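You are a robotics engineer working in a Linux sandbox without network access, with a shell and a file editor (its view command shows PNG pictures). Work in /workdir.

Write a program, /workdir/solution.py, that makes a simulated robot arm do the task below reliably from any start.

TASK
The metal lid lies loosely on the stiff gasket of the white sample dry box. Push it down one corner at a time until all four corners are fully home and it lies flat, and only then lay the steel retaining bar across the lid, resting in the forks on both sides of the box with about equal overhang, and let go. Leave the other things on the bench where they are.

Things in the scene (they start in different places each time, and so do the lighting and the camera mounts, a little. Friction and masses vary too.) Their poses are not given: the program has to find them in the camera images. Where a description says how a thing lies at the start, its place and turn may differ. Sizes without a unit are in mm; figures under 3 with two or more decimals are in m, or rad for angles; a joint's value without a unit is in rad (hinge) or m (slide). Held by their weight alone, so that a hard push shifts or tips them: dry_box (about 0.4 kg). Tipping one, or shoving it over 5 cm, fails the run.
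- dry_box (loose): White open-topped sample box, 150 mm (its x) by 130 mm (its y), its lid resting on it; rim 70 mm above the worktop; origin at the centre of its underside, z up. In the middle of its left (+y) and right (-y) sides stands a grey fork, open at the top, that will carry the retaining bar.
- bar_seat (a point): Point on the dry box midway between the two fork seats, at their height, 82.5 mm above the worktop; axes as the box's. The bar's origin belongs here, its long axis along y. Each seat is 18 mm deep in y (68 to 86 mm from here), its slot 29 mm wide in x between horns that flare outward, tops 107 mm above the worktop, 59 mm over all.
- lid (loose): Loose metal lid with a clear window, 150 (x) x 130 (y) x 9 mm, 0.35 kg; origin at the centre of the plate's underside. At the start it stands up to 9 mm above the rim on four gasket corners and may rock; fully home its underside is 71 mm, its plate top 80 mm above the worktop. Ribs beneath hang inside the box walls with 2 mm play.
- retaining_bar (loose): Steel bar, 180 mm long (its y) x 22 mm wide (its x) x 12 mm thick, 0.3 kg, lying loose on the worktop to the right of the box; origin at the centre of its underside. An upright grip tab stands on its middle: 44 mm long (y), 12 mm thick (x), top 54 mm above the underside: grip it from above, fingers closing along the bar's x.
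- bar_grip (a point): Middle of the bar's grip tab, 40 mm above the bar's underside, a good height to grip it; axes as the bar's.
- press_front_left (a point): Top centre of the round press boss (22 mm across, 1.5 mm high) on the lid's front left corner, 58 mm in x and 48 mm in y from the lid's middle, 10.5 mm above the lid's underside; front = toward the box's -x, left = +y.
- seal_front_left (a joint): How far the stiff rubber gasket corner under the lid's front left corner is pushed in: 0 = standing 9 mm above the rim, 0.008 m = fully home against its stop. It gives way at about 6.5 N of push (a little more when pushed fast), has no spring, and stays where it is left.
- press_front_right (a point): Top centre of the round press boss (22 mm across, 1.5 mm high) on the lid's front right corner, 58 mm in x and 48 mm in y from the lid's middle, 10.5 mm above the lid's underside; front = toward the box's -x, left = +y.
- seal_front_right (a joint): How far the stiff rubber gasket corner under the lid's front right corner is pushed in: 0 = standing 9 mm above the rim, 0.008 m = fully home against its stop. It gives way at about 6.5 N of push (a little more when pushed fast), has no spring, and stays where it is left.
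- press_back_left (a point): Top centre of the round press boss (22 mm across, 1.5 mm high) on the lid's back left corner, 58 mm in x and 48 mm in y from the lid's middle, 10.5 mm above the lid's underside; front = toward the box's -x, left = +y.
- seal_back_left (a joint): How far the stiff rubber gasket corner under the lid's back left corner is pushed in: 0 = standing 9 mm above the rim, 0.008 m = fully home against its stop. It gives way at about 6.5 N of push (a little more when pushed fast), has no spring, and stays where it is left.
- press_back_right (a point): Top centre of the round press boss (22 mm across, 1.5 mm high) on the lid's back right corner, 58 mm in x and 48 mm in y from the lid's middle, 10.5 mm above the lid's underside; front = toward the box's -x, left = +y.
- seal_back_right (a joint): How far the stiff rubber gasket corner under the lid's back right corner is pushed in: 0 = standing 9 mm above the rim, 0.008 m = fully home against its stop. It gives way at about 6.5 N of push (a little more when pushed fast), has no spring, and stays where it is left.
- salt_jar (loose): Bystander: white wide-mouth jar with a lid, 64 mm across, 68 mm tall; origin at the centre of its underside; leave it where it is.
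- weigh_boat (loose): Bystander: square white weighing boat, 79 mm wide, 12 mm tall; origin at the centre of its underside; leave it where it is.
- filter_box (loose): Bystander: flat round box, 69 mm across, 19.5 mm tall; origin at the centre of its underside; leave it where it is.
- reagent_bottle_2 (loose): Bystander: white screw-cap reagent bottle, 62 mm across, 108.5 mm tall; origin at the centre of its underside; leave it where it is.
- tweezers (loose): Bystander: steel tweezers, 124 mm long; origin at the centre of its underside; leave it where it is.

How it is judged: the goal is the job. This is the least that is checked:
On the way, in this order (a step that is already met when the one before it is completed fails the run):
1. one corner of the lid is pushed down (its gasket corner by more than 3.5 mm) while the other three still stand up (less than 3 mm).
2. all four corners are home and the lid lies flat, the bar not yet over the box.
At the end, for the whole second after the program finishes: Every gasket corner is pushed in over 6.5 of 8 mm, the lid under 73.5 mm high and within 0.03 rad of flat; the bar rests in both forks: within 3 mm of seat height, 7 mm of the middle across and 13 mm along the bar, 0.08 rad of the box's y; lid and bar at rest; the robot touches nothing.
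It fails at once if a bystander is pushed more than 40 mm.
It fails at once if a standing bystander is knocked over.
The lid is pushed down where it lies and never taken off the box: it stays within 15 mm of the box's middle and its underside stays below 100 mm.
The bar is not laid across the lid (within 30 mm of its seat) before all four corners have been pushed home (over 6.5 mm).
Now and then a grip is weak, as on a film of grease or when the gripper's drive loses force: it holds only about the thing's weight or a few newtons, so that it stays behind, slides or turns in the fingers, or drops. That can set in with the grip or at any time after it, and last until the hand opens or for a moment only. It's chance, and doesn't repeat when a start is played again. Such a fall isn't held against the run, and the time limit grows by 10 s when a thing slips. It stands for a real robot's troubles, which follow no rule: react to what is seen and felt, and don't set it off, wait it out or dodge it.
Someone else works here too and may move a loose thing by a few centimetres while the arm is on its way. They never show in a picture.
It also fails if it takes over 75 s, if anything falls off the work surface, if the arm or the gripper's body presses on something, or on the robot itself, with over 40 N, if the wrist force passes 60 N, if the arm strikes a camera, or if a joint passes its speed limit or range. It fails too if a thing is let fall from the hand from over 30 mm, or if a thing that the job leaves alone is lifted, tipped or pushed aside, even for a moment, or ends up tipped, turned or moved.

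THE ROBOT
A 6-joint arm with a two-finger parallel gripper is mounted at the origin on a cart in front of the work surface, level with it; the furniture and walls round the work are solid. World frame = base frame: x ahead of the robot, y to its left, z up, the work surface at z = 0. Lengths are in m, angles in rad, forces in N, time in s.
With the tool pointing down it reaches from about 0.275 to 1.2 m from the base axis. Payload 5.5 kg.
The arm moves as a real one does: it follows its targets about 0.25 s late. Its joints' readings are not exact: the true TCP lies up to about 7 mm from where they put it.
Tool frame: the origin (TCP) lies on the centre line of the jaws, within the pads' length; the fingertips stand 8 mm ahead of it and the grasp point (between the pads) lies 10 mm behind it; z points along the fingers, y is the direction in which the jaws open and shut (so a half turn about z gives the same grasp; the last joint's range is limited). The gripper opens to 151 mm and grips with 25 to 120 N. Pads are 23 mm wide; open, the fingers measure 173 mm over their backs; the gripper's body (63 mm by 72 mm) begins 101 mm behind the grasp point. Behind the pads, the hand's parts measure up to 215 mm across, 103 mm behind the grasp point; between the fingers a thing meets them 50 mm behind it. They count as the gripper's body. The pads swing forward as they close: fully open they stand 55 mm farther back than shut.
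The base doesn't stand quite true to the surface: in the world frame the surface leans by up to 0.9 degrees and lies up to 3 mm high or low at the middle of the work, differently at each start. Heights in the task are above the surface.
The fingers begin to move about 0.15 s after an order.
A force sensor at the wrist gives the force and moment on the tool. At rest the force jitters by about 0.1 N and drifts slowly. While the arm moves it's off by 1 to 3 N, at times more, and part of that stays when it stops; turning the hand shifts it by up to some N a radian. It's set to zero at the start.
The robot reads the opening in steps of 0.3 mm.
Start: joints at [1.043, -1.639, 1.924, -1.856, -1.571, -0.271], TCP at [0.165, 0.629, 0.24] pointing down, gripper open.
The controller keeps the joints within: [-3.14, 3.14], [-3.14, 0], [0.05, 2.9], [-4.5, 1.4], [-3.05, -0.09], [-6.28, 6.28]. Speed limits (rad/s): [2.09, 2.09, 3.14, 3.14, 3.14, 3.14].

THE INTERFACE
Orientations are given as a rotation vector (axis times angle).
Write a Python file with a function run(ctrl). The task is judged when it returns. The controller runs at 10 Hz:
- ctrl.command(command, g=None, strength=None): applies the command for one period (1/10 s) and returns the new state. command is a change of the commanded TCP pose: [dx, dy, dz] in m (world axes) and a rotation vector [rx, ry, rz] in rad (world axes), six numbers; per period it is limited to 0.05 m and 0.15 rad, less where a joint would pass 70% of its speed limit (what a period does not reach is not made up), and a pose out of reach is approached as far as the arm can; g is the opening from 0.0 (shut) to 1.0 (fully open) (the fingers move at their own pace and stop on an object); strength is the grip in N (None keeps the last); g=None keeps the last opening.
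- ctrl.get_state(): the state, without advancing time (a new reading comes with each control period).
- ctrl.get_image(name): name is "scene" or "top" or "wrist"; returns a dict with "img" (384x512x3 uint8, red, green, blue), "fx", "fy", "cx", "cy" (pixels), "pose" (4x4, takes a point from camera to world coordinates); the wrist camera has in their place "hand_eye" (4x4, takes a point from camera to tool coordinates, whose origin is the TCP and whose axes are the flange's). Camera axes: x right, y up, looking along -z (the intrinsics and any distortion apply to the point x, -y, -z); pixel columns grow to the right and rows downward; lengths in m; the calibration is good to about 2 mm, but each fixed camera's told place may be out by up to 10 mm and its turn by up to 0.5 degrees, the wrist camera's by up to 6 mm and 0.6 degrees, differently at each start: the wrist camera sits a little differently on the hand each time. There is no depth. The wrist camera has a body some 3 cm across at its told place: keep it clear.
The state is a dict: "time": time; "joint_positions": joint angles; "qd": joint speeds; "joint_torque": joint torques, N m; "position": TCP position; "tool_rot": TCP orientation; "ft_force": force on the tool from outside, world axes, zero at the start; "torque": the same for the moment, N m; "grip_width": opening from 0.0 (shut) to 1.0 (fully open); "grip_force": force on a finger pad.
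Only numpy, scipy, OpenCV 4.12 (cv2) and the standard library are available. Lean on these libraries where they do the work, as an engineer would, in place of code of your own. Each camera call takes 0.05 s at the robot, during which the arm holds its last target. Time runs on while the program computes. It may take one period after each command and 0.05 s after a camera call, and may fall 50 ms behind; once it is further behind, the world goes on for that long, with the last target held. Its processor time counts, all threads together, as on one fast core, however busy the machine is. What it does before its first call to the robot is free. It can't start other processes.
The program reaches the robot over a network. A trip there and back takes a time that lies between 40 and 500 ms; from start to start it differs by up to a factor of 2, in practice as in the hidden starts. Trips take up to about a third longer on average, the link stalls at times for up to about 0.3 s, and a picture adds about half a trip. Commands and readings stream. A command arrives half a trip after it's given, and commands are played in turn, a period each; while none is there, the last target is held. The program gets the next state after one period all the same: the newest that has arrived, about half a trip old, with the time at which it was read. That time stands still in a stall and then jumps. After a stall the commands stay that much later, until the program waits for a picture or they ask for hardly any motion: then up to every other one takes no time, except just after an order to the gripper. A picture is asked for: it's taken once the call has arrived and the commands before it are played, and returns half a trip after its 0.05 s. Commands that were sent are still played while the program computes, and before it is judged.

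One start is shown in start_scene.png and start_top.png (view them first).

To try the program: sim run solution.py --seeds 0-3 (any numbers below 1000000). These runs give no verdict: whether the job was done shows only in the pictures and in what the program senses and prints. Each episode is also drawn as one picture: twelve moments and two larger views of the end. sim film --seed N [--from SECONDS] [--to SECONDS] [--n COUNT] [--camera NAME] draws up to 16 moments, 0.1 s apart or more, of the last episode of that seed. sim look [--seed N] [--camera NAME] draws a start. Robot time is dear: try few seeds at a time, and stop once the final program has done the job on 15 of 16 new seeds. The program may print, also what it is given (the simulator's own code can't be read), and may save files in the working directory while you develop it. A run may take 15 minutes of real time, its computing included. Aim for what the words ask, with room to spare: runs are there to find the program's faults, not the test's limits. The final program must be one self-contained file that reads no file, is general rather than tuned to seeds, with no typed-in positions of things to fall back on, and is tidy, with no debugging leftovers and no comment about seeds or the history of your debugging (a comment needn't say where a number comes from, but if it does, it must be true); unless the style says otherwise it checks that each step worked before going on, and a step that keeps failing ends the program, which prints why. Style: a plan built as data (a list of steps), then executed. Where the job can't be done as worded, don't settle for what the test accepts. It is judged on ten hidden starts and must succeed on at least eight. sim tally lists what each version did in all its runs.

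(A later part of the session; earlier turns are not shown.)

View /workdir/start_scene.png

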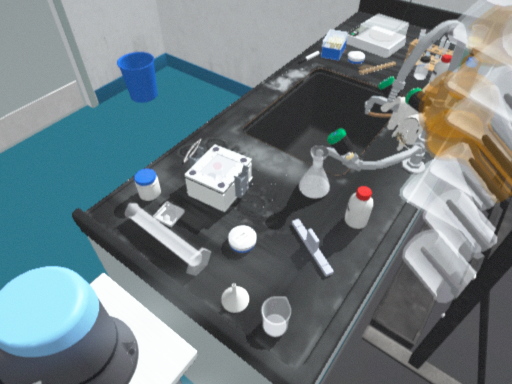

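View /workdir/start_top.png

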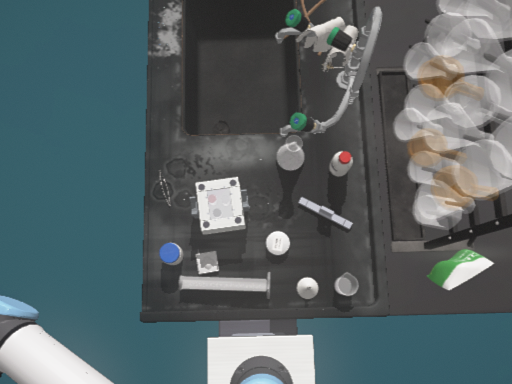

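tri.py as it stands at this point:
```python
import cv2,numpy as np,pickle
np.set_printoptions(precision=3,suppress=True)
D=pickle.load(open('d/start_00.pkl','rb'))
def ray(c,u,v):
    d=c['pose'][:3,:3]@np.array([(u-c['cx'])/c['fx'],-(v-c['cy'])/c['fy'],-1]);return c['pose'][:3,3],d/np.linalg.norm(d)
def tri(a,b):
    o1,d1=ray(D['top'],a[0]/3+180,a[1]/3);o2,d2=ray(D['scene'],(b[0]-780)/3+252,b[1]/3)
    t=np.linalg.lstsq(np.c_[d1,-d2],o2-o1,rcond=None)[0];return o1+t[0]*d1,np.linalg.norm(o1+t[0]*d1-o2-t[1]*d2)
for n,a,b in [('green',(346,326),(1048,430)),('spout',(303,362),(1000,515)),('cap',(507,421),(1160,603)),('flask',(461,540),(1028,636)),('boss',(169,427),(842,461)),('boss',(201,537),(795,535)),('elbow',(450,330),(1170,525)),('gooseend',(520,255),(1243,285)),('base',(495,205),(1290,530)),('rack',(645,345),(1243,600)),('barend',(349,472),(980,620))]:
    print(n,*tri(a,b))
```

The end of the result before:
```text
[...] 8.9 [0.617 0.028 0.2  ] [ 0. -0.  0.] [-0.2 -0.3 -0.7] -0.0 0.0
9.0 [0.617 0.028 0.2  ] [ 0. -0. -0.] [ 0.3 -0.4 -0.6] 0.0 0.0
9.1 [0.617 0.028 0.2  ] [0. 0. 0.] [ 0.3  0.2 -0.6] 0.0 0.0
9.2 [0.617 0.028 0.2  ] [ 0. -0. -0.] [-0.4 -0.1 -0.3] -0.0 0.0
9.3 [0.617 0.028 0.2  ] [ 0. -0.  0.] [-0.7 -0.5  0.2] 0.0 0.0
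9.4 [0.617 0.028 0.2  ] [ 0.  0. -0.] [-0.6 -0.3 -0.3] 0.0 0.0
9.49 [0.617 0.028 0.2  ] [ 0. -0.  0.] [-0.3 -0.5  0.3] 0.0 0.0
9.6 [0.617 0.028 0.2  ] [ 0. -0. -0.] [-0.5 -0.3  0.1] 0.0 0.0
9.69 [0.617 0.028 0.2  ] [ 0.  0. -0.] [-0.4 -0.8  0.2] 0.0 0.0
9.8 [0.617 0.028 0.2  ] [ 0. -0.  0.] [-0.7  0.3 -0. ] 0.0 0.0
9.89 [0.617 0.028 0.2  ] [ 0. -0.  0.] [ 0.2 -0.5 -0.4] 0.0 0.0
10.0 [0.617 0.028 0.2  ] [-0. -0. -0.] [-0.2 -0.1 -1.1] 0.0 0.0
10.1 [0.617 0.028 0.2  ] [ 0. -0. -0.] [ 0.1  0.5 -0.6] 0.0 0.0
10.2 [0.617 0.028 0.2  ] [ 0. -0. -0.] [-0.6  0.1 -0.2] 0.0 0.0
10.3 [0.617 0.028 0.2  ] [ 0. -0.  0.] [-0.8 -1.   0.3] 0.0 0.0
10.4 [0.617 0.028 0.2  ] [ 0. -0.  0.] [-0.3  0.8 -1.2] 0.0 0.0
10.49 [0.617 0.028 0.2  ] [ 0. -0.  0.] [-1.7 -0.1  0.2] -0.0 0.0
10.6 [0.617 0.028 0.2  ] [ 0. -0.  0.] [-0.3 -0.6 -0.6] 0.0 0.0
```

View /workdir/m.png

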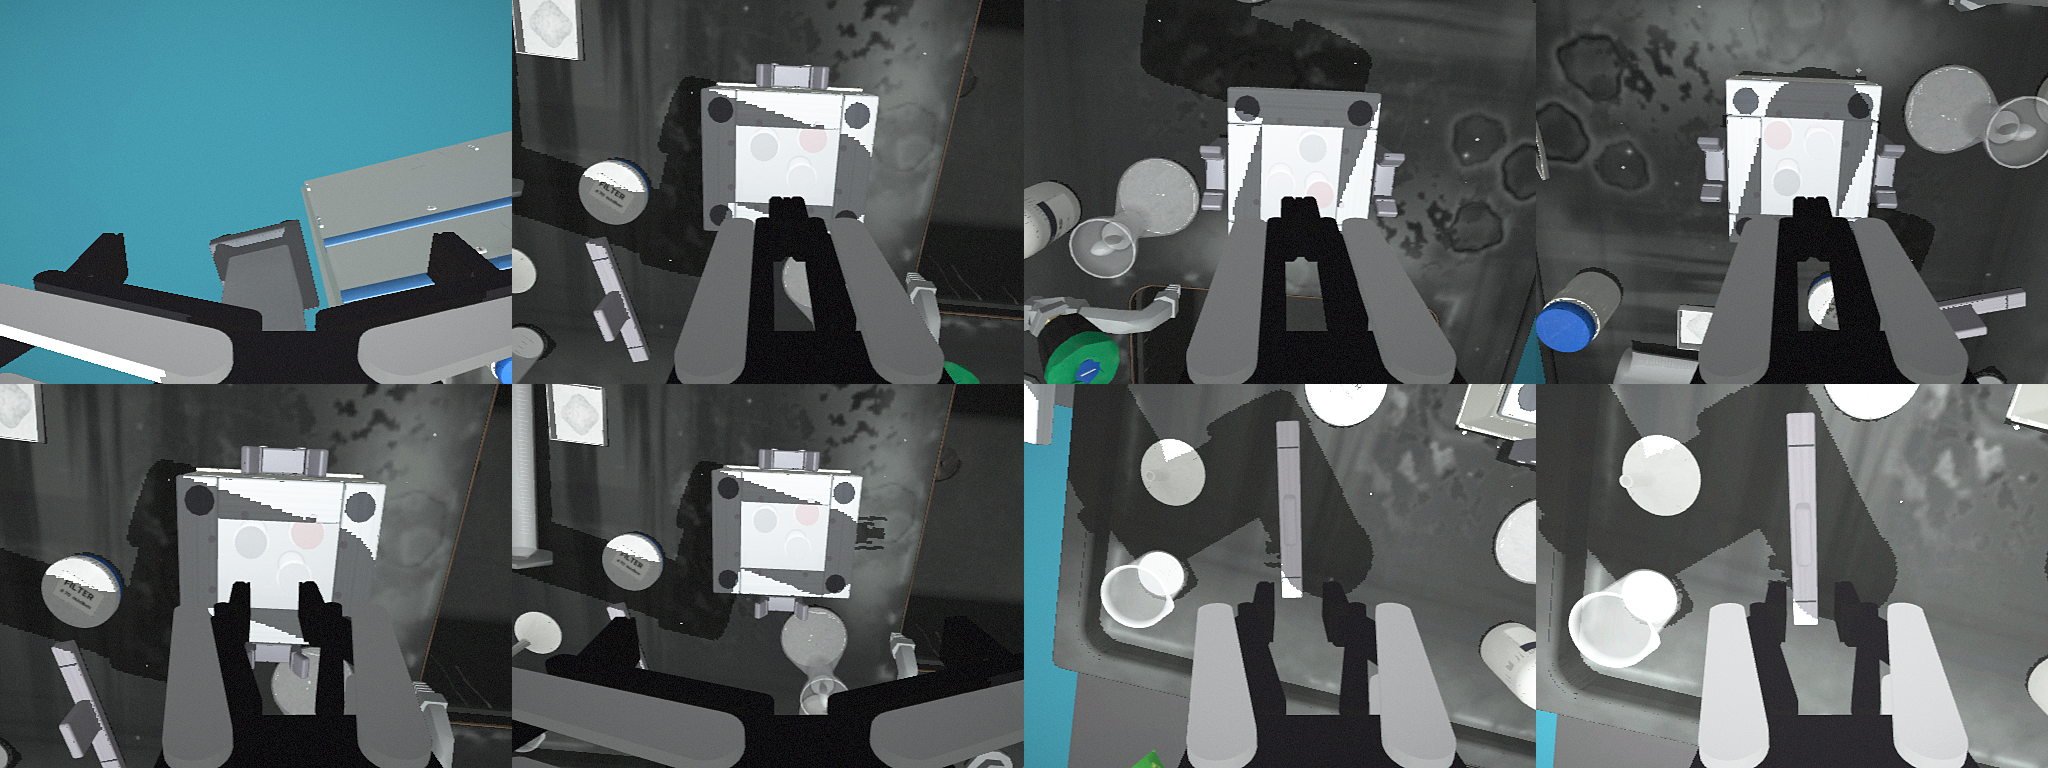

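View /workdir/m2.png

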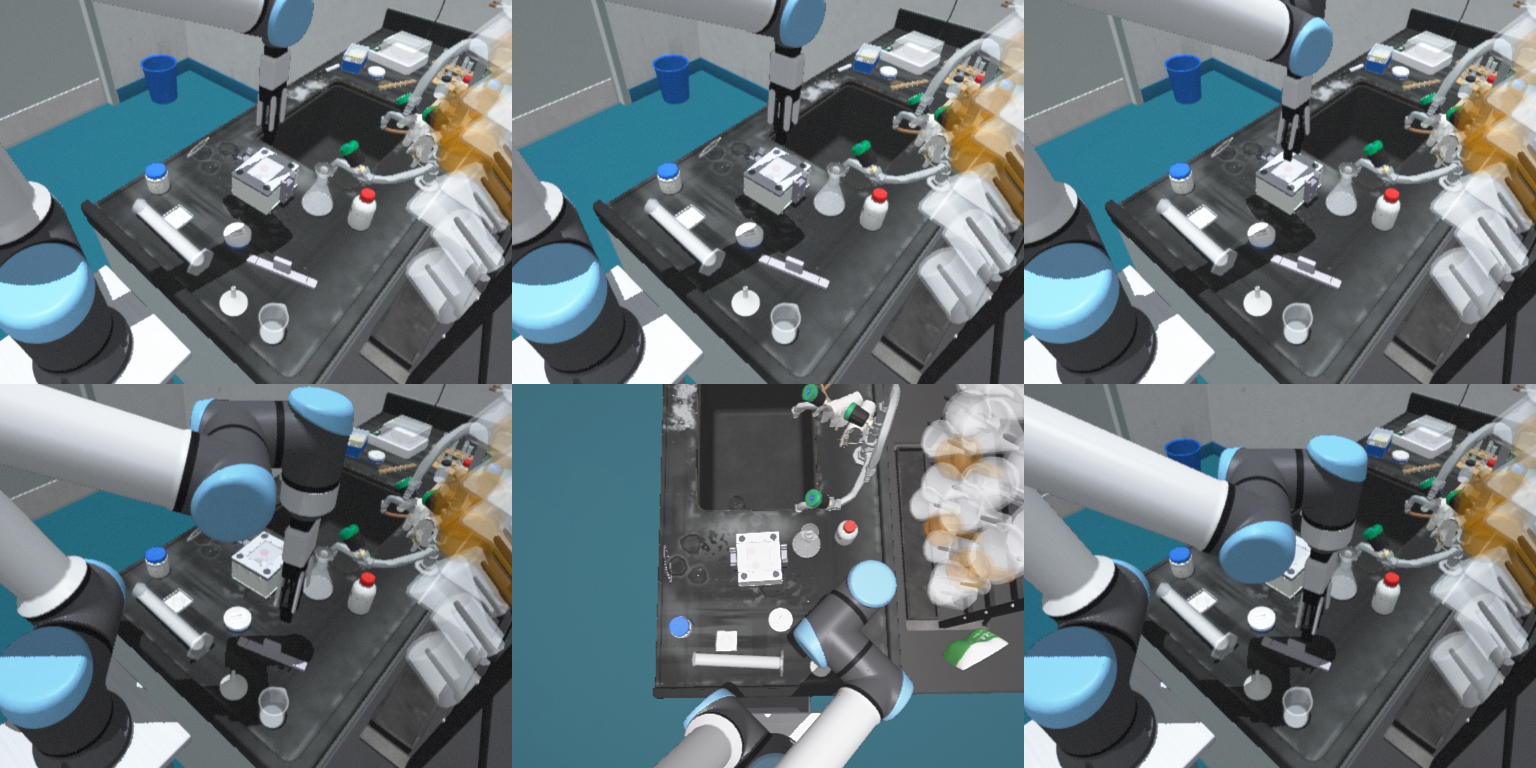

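```bash
cd /workdir; python3 -c "
import pickle,cv2,numpy as np
I,log=pickle.load(open('d/p1.pkl','rb'))
W=[c['img'][...,::-1] for c in I if 'hand_eye' in c]
z=lambda a,f:cv2.resize(a,None,fx=f,fy=f,interpolation=cv2.INTER_NEAREST)
g=lambda a:(255*(a/255.)**.6).astype('u1')
r1=np.hstack([z(W[4][50:310,160:400],3),z(W[2][60:320,160:400],3),z(W[7][10:270,200:340],3)])
r2=np.hstack([z(g(W[0][220:280,80:140]),8),z(g(W[0][220:280,415:475]),8),z(g(W[1][180:240,245:305]),8)])
r2=np.pad(r2,((0,0),(0,r1.shape[1]-r2.shape[1]),(0,0)))
cv2.imwrite('m.png',np.vstack([r1,r2]))
print([(c['tag'],round(c['state']['time'],1)) for c in I])
"
```

View /workdir/m.png

```text
[('top', 0.1), ('start', 0.3), ('box closed', 5.1), ('sc', 5.3), ('box 90', 8.3), ('sc', 8.5), ('box -90', 13.5), ('box low', 16.5), ('sc', 16.6), ('box high open', 18.5), ('bar', 20.8), ('sc', 20.9), ('t', 21.1), ('bar low', 22.4), ('sc', 22.6)]
```

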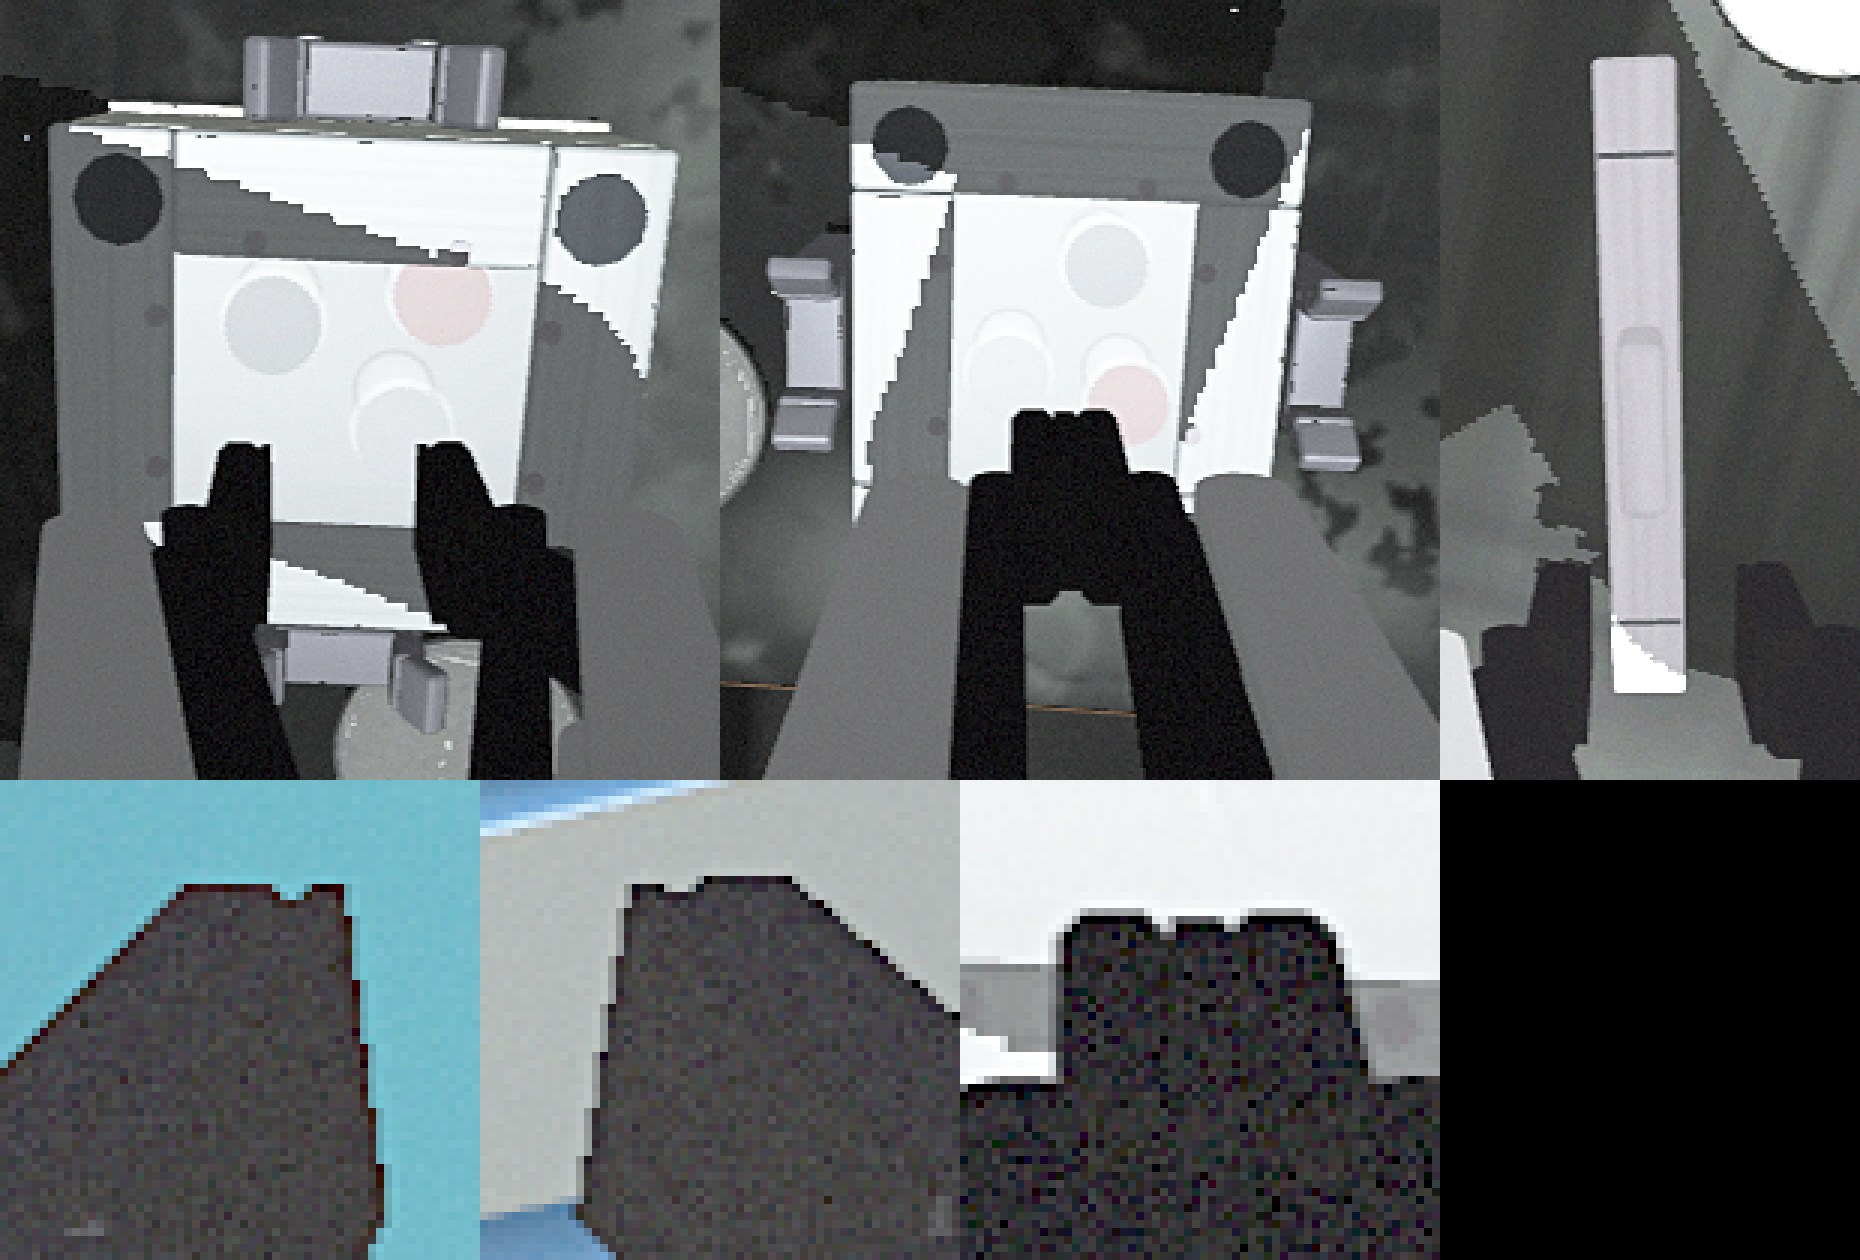

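```bash
cd /workdir; cat > vision.py <<'E'
from dataclasses import dataclass

import cv2
import numpy as np
from scipy.ndimage import map_coordinates
from scipy.optimize import least_squares
from scipy.spatial.transform import Rotation as Rot

cv2.setNumThreads(1)

LID_HOME = 0.0815            # top of the bosses above the worktop, lid fully home
BOSS_X, BOSS_Y, BOSS_R = 0.058, 0.048, 0.011
SEAT_HEIGHT = 0.0825
BAR_THICK = 0.012
FINGERTIP = 0.008            # fingertips ahead of the TCP
FULL_OPENING = 0.151


# ---------------------------------------------------------------- edge models
# A model is an (n, 6) array: edge points and their normals, from dark to bright.
# A pose is (x, y, z, yaw, pitch, roll).

def edge(a, b, normal, n):
    return np.c_[np.linspace(a, b, n), np.tile(normal, (n, 1))]


def mirrored(model, *axes):
    for axis in axes:
        flip = np.ones(6)
        flip[[axis, axis + 3]] = -1
        model = np.vstack([model, model * flip])
    return model


def dark_disc(x, y, radius, n):
    a = np.linspace(0, 2 * np.pi, n, endpoint=False)
    normal = np.c_[np.cos(a), np.sin(a), np.zeros(n)]
    return np.c_[[x, y, 0] + radius * normal, normal]


# Lid: origin in the plane of the boss tops.
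BOSSES = mirrored(dark_disc(BOSS_X, BOSS_Y, BOSS_R, 24), 0, 1)
LID = np.vstack([BOSSES, mirrored(np.vstack([
    edge((0.075, 0.005, 0), (0.075, 0.06, 0), (-1, 0, 0), 6),
    edge((0.035, 0.065, 0), (0.07, 0.065, 0), (0, -1, 0), 6)]), 0, 1)])
# Outer edges of the four fork horns, in the frame of a lid that is home and centred.
HORNS = mirrored(edge((0.0295, 0.071, 0.022), (0.0295, 0.083, 0.022), (-1, 0, 0), 8), 0, 1)
# Bar: origin in the middle of its top face, long axis along x as the tool holds it.
BAR = mirrored(np.vstack([
    edge((0.028, 0.011, 0), (0.087, 0.011, 0), (0, -1, 0), 16),
    edge((0.09, 0.001, 0), (0.09, 0.008, 0), (-1, 0, 0), 5)]), 0, 1)
# Tips of the fully open fingers, origin midway between them.
OPEN_TIPS = mirrored(np.vstack([
    edge((-0.008, 0.0755, 0), (0.009, 0.0755, 0), (0, -1, 0), 14),
    edge((0.0115, 0.0805, 0), (0.0115, 0.0845, 0), (1, 0, 0), 8)]), 1)
OPEN_TIPS_Z = FINGERTIP - 0.055


def rotation(pose):
    return Rot.from_euler("ZYX", pose[3:6])


def matrix(position, rot):
    T = np.eye(4)
    T[:3, :3], T[:3, 3] = rot.as_matrix(), position
    return T


def place(points, pose):
    return rotation(pose).apply(points) + pose[:3]


class View:
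    """A picture with its camera pose; `hidden` marks pixels covered by the hand."""

    def __init__(self, shot, pose, hidden=None):
        self.focal = np.array([shot["fx"], -shot["fy"]])
        self.centre = np.array([shot["cx"], shot["cy"]])
        self.pose = pose
        # In log brightness an edge is as strong in shadow as in light.
        grey = cv2.cvtColor(shot["img"], cv2.COLOR_RGB2GRAY).astype(np.float32)
        self.log = np.log(cv2.GaussianBlur(grey, (0, 0), 0.7) + 25)
        self.clear = np.ones(grey.shape, np.float32) if hidden is None else 1 - hidden

    def project(self, points):
        q = (points - self.pose[:3, 3]) @ self.pose[:3, :3]
        return self.centre + self.focal * q[..., :2] / -q[..., 2:]

    def sees(self, uv):
        return map_coordinates(self.clear, [uv[:, 1], uv[:, 0]], order=0) > 0.5

    def search(self, model, centre, span, yaws, step):
        """Best (score, pose) of a level model within `span` of `centre`, at its height."""
        half = int(np.hypot(model[:, 0], model[:, 1]).max() / step) + 2
        nx, ny = (np.broadcast_to(span, 2) / step).astype(int)
        X, Y = np.meshgrid(np.arange(-nx - half, nx + half + 1), np.arange(-ny - half, ny + half + 1))
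        uv = self.project(centre + step * np.dstack([X, Y, 0 * X])).astype(np.float32)
        flat = cv2.remap(self.log, uv, None, cv2.INTER_LINEAR, borderMode=cv2.BORDER_REPLICATE)
        clear = cv2.remap(self.clear, uv, None, cv2.INTER_NEAREST)
        flat = cv2.GaussianBlur(flat, (0, 0), 0.6)
        grad = np.dstack([cv2.Sobel(flat, -1, 1, 0), cv2.Sobel(flat, -1, 0, 1)]) / 8
        grad *= (clear / np.maximum(np.linalg.norm(grad, axis=2), 0.15))[..., None]
        best = (-1.0, None)
        for yaw in yaws:
            turn = Rot.from_euler("z", yaw)
            cells = np.rint(turn.apply(model[:, :3])[:, :2] / step).astype(int) + half
            template = np.zeros((2 * half + 1, 2 * half + 1, 2), np.float32)
            np.add.at(template, (cells[:, 1], cells[:, 0]), turn.apply(model[:, 3:])[:, :2] / len(model))
            _, score, _, (i, j) = cv2.minMaxLoc(cv2.matchTemplate(grad, template, cv2.TM_CCORR))
            if score > best[0]:
                best = (score, np.r_[centre + step * np.array([i - nx, j - ny, 0]), yaw, 0, 0])
        return best

    def _edges(self, model, pose, reach):
        """For each visible model point, the strongest edge within `reach` pixels along its normal."""
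        uv = self.project(place(model[:, :3], pose))
        along = self.project(place(model[:, :3] + 1e-3 * np.cross(model[:, 3:], [0, 0, 1]), pose)) - uv
        normal = along[:, ::-1] * [1, -1] / np.linalg.norm(along, axis=1, keepdims=True)
        across = self.project(place(model[:, :3] + 1e-3 * model[:, 3:], pose)) - uv
        normal *= np.sign((normal * across).sum(1))[:, None]
        offsets = np.arange(-reach - 0.75, reach + 0.76, 0.25)
        line = uv[:, None] + offsets[None, :, None] * normal[:, None]
        profile = map_coordinates(self.log, [line[..., 1], line[..., 0]], order=1, mode="nearest")
        # Edges are placed on linear brightness, and rated on its logarithm.
        bright = np.exp(profile)
        peak = (bright[:, 6:] - bright[:, :-6]).argmax(1)
        rise = (profile[:, 6:] - profile[:, :-6])[np.arange(len(uv)), peak]
        visible = self.sees(uv)
        found = visible & (rise > 0.07) & (peak > 0) & (peak < len(offsets) - 7)
        return uv + offsets[3:-3][peak][:, None] * normal, normal, found, visible

    def fit(self, model, pose, sigma, reaches=(5, 3, 2)):
        """Refine a pose on the edges; `sigma` is its prior spread. Returns (pose, support)."""
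        prior, sigma = np.array(pose, float), np.array(sigma)
        x = np.zeros(6)
        for reach in reaches:
            target, normal, found, visible = self._edges(model, prior + sigma * x, reach)
            if found.sum() < 12:
                return prior, 0.0

            def residuals(x):
                uv = self.project(place(model[found, :3], prior + sigma * x))
                return ((uv - target[found]) * normal[found]).sum(1)

            def cost(x):
                r = residuals(x) / 0.5
                return np.r_[np.sign(r) * np.sqrt(np.log1p(r * r)), x]

            x = least_squares(cost, x, method="lm", xtol=1e-3, ftol=1e-3, max_nfev=100).x
        return prior + sigma * x, (np.abs(residuals(x)) < 1.0).sum() / visible.sum()


def calibrate_wrist(shot):
    """Hand-eye transform corrected so that the open fingertips appear where they are."""
    view = View(shot, shot["hand_eye"])
    tries = [view.search(OPEN_TIPS, np.array([0, 0, OPEN_TIPS_Z + dz]), 0.012, [0], 0.001)
             for dz in np.linspace(-0.008, 0.008, 9)]
    _, pose = max(tries, key=lambda t: t[0])
    pose, support = view.fit(OPEN_TIPS, pose, (0.005, 0.005, 0.005, 0.01, 1e-5, 1e-5))
    seen = matrix(pose[:3], rotation(pose))
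    return matrix([0, 0, OPEN_TIPS_Z], Rot.identity()) @ np.linalg.inv(seen) @ shot["hand_eye"], support


def hand_mask(shot, hand_eye, opening, holding=False):
    """Pixels of a wrist picture covered by the fingers, their links and a held bar."""
    w = opening / 2
    outlines = [[(0.014, s * (w - 0.002)), (0.014, s * (w + 0.015)), (0.002, s * (w + 0.018)),
                 (0.002, s * (w + 0.054)), (-0.2, s * (w + 0.15)), (-0.2, s * (w - 0.002))] for s in (1, -1)]
    outlines.append([(-0.09, -0.05), (-0.09, 0.05), (-0.2, 0.05), (-0.2, -0.05)])
    if holding:
        outlines.append([(0.097, -0.014), (0.097, 0.014), (-0.1, 0.014), (-0.1, -0.014)])
    camera = View(shot, hand_eye)
    mask = np.zeros(shot["img"].shape[:2], np.float32)
    for outline in outlines:
        uv = camera.project(np.c_[outline, np.full(len(outline), FINGERTIP)])
        cv2.fillPoly(mask, [np.rint(uv).astype(np.int32)], 1.0)
    return mask
E
cat > t1.py <<'E'
from vision import *
import pickle,time
np.set_printoptions(precision=4,suppress=True,linewidth=200)
D=pickle.load(open('d/start_00.pkl','rb'))
out=[]
for i in list(range(1,7))+list(range(8,32)):
    c=dict(D['top']); c['img']=cv2.imread(f'pics/look_{i}.png')[...,::-1].copy()
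    t=time.process_time(); v=View(c,c['pose'])
    s1,L=v.search(LID,np.array([.55,0,.087]),(.25,.3),np.radians(np.arange(-45,46,3)),.003); t1=time.process_time()
    s2,B=v.search(BAR,np.array([.55,-.05,.012]),(.25,.35),np.radians(np.arange(0,180,3)),.003)
    print(i,round(s1,2),L[:4],round(s2,2),B[:4],round(t1-t,2),round(time.process_time()-t1,2))
    im=c['img'][...,::-1].copy()
    for m,p in((LID,L),(BAR,B)):
        for u in v.project(place(m[:,:3],p)): im[int(u[1]+.5),int(u[0]+.5)]=(0,0,255)
    out.append(im[80:310,130:400])
cv2.imwrite('m.png',np.vstack([np.hstack(out[k*6:k*6+6]) for k in range(5)]))
for f in('00','01'):
    c=pickle.load(open(f'd/start_{f}.pkl','rb'))['wrist']; H,s=calibrate_wrist(c); print(s,H[:3,3]-c['hand_eye'][:3,3],Rot.from_matrix(H[:3,:3]@c['hand_eye'][:3,:3].T).as_rotvec())
I,log=pickle.load(open('d/p1.pkl','rb'))
c=I[1];t=time.process_time();H,s=calibrate_wrist(c); print(s,H[:3,3]-c['hand_eye'][:3,3],time.process_time()-t)
out=[]
for c in I[2:]:
    if 'hand_eye' not in c: continue
    s=c['state'];T=matrix(s['position'],Rot.from_rotvec(s['tool_rot']))
    t=time.process_time()
    m=hand_mask(c,H,s['grip_width']*.151) if s['grip_width']<.5 else None
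    v=View(c,T@H,m)
    if 'box' in c['tag']:
        M=BOSSES; sc,p=v.search(M,np.array([.617,.028,.087]),.05,np.radians(np.arange(-15,25,2.5)),.002)
        p,sup=v.fit(M,p,(.01,.01,.006,.05,.02,.02))
    else:
        M=BAR; sc,p=v.search(M,np.array([.428,-.188,.012]),.05,np.radians(np.arange(80,130,2)),.002)
        p,sup=v.fit(M,p,(.01,.01,.006,.05,.005,.005))
    print(c['tag'],round(sc,2),p,round(sup,2),round(time.process_time()-t,2))
    im=c['img'][...,::-1].copy()
    if M is BOSSES:
        q=p.copy(); q[2]-=.008; q[4:]=0
        print('    horns',*v.fit(HORNS,q,(.002,1e-5,1e-5,.02,1e-5,1e-5),(4,2)))
    if m is not None: im[m>0,1]//=2
    for u in v.project(place(M[:,:3],p)): cv2.circle(im,(int(u[0]+.5),int(u[1]+.5)),0,(0,0,255))
    out.append(im)
out.append(out[0]*0)
cv2.imwrite('m2.png',np.vstack([np.hstack(out[:4]),np.hstack(out[4:8])]))
E
python3 t1.py
```

View /workdir/m.png

View /workdir/m2.png

```text
1 0.89 [0.622  0.093  0.087  0.2618] 0.98 [ 0.574  -0.128   0.012   0.0524] 0.17 0.39
2 0.71 [ 0.535   0.003   0.087  -0.2094] 0.98 [ 0.442  -0.194   0.012   0.5236] 0.2 0.38
3 0.74 [0.601  0.03   0.087  0.0524] 0.98 [ 0.412 -0.182  0.012  1.885] 0.18 0.36
4 0.82 [ 0.598   0.      0.087  -0.2618] 0.98 [ 0.451  -0.224   0.012   2.8798] 0.18 0.37
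5 0.63 [ 0.55    0.075   0.087  -0.1047] 0.98 [ 0.523  -0.152   0.012   1.4137] 0.16 0.38
6 0.68 [ 0.496   0.147   0.087  -0.1047] 0.98 [ 0.472  -0.233   0.012   0.4189] 0.16 0.42
8 0.68 [ 0.535   0.108   0.087  -0.2094] 0.98 [ 0.535  -0.068   0.012   1.9373] 0.18 0.41
9 0.86 [ 0.502   0.069   0.087  -0.3142] 0.98 [ 0.376  -0.122   0.012   1.5708] 0.18 0.41
10 0.7 [ 0.577   0.165   0.087  -0.2618] 0.98 [ 0.586  -0.221   0.012   1.3614] 0.2 0.36
11 0.81 [ 0.52    0.144   0.087  -0.1571] 0.98 [ 0.442  -0.167   0.012   2.9322] 0.18 0.36
12 0.81 [0.586  0.123  0.087  0.2094] 0.98 [ 0.523 -0.215  0.012  0.   ] 0.17 0.34
13 0.77 [ 0.568   0.09    0.087  -0.3665] 0.98 [ 0.433  -0.086   0.012   2.9322] 0.17 0.37
14 0.7 [ 0.52   -0.021   0.087  -0.1047] 0.98 [ 0.484  -0.221   0.012   1.0996] 0.2 0.39
15 0.82 [ 0.538   0.132   0.087  -0.1047] 0.99 [ 0.427  -0.164   0.012   0.6807] 0.2 0.42
16 0.7 [ 0.499   0.078   0.087  -0.3142] 0.98 [ 0.55   -0.179   0.012   1.2043] 0.21 0.39
17 0.7 [ 0.445   0.207   0.087  -0.2618] 0.98 [ 0.445  -0.167   0.012   0.9948] 0.21 0.37
18 0.65 [0.613 0.084 0.087 0.   ] 0.98 [ 0.532  -0.218   0.012   1.6755] 0.18 0.42
19 0.67 [ 0.565   0.006   0.087  -0.2618] 0.97 [ 0.505  -0.215   0.012   2.6704] 0.19 0.4
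20 0.62 [ 0.508  -0.009   0.087   0.0524] 0.97 [ 0.4    -0.113   0.012   2.7227] 0.17 0.43
21 0.75 [ 0.625   0.099   0.087  -0.2618] 0.98 [ 0.472  -0.215   0.012   2.2515] 0.2 0.43
22 0.75 [0.493 0.036 0.087 0.   ] 0.98 [ 0.403  -0.14    0.012   1.9897] 0.19 0.41
23 0.72 [ 0.592   0.06    0.087  -0.1047] 0.97 [ 0.472  -0.137   0.012   2.1468] 0.19 0.43
24 0.68 [0.577  0.006  0.087  0.1047] 0.98 [ 0.505  -0.215   0.012   0.3142] 0.2 0.4
25 0.73 [ 0.475  -0.015   0.087  -0.1571] 0.97 [ 0.493  -0.203   0.012   2.5133] 0.21 0.42
26 0.87 [ 0.541   0.078   0.087  -0.2094] 0.98 [ 0.391  -0.161   0.012   1.1519] 0.22 0.37
27 0.81 [ 0.493   0.084   0.087  -0.1571] 0.98 [ 0.493  -0.107   0.012   0.3142] 0.2 0.44
28 0.68 [0.538  0.129  0.087  0.0524] 0.99 [ 0.367  -0.182   0.012   1.6755] 0.21 0.44
29 0.58 [ 0.634  -0.009   0.087   0.0524] 0.98 [ 0.469 -0.176  0.012  0.576] 0.21 0.46
30 0.71 [ 0.616   0.078   0.087  -0.1047] 0.98 [ 0.49   -0.089   0.012   0.1571] 0.24 0.37
31 0.71 [ 0.553  -0.009   0.087  -0.2618] 0.98 [ 0.475 -0.158  0.012  2.618] 0.18 0.41
1.0 [0.0019 0.0033 0.0018] [-0.      0.      0.0038]
1.0 [ 0.003  -0.002   0.0025] [-0.     0.     0.006]
1.0 [-0.0008 -0.0009  0.0032] 0.09511254999999963
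box closed 0.6 [ 0.6194  0.0328  0.0919  0.043  -0.0105 -0.0176] 0.93 0.06
    horns [0.6194 0.0328 0.0839 0.043  0.     0.    ] 0.0
box 90 0.48 [0.6206 0.033  0.0896 0.0439 0.0097 0.0056] 0.96 0.06
    horns [ 0.6219  0.033   0.0816  0.0328  0.     -0.    ] 0.5217391304347826
box -90 0.49 [ 0.6191  0.034   0.0916  0.0448 -0.0082  0.0022] 1.0 0.07
    horns [ 0.618   0.034   0.0836  0.0452 -0.      0.    ] 0.6666666666666666
box low 0.48 [ 0.6196  0.033   0.0913  0.0438 -0.017   0.0037] 0.94 0.06
    horns [0.6196 0.033  0.0833 0.0438 0.     0.    ] 0.0
box high open 0.97 [ 0.6188  0.0328  0.0918  0.0437 -0.0143 -0.0062] 0.95 0.06
    horns [0.6194 0.0328 0.0838 0.0592 0.     0.    ] 0.5
bar 0.99 [ 0.4173 -0.1628  0.0097  1.8596  0.0008  0.    ] 1.0 0.09
bar low 0.99 [ 0.4177 -0.1627  0.0094  1.8596  0.0012 -0.0002] 1.0 0.09
```

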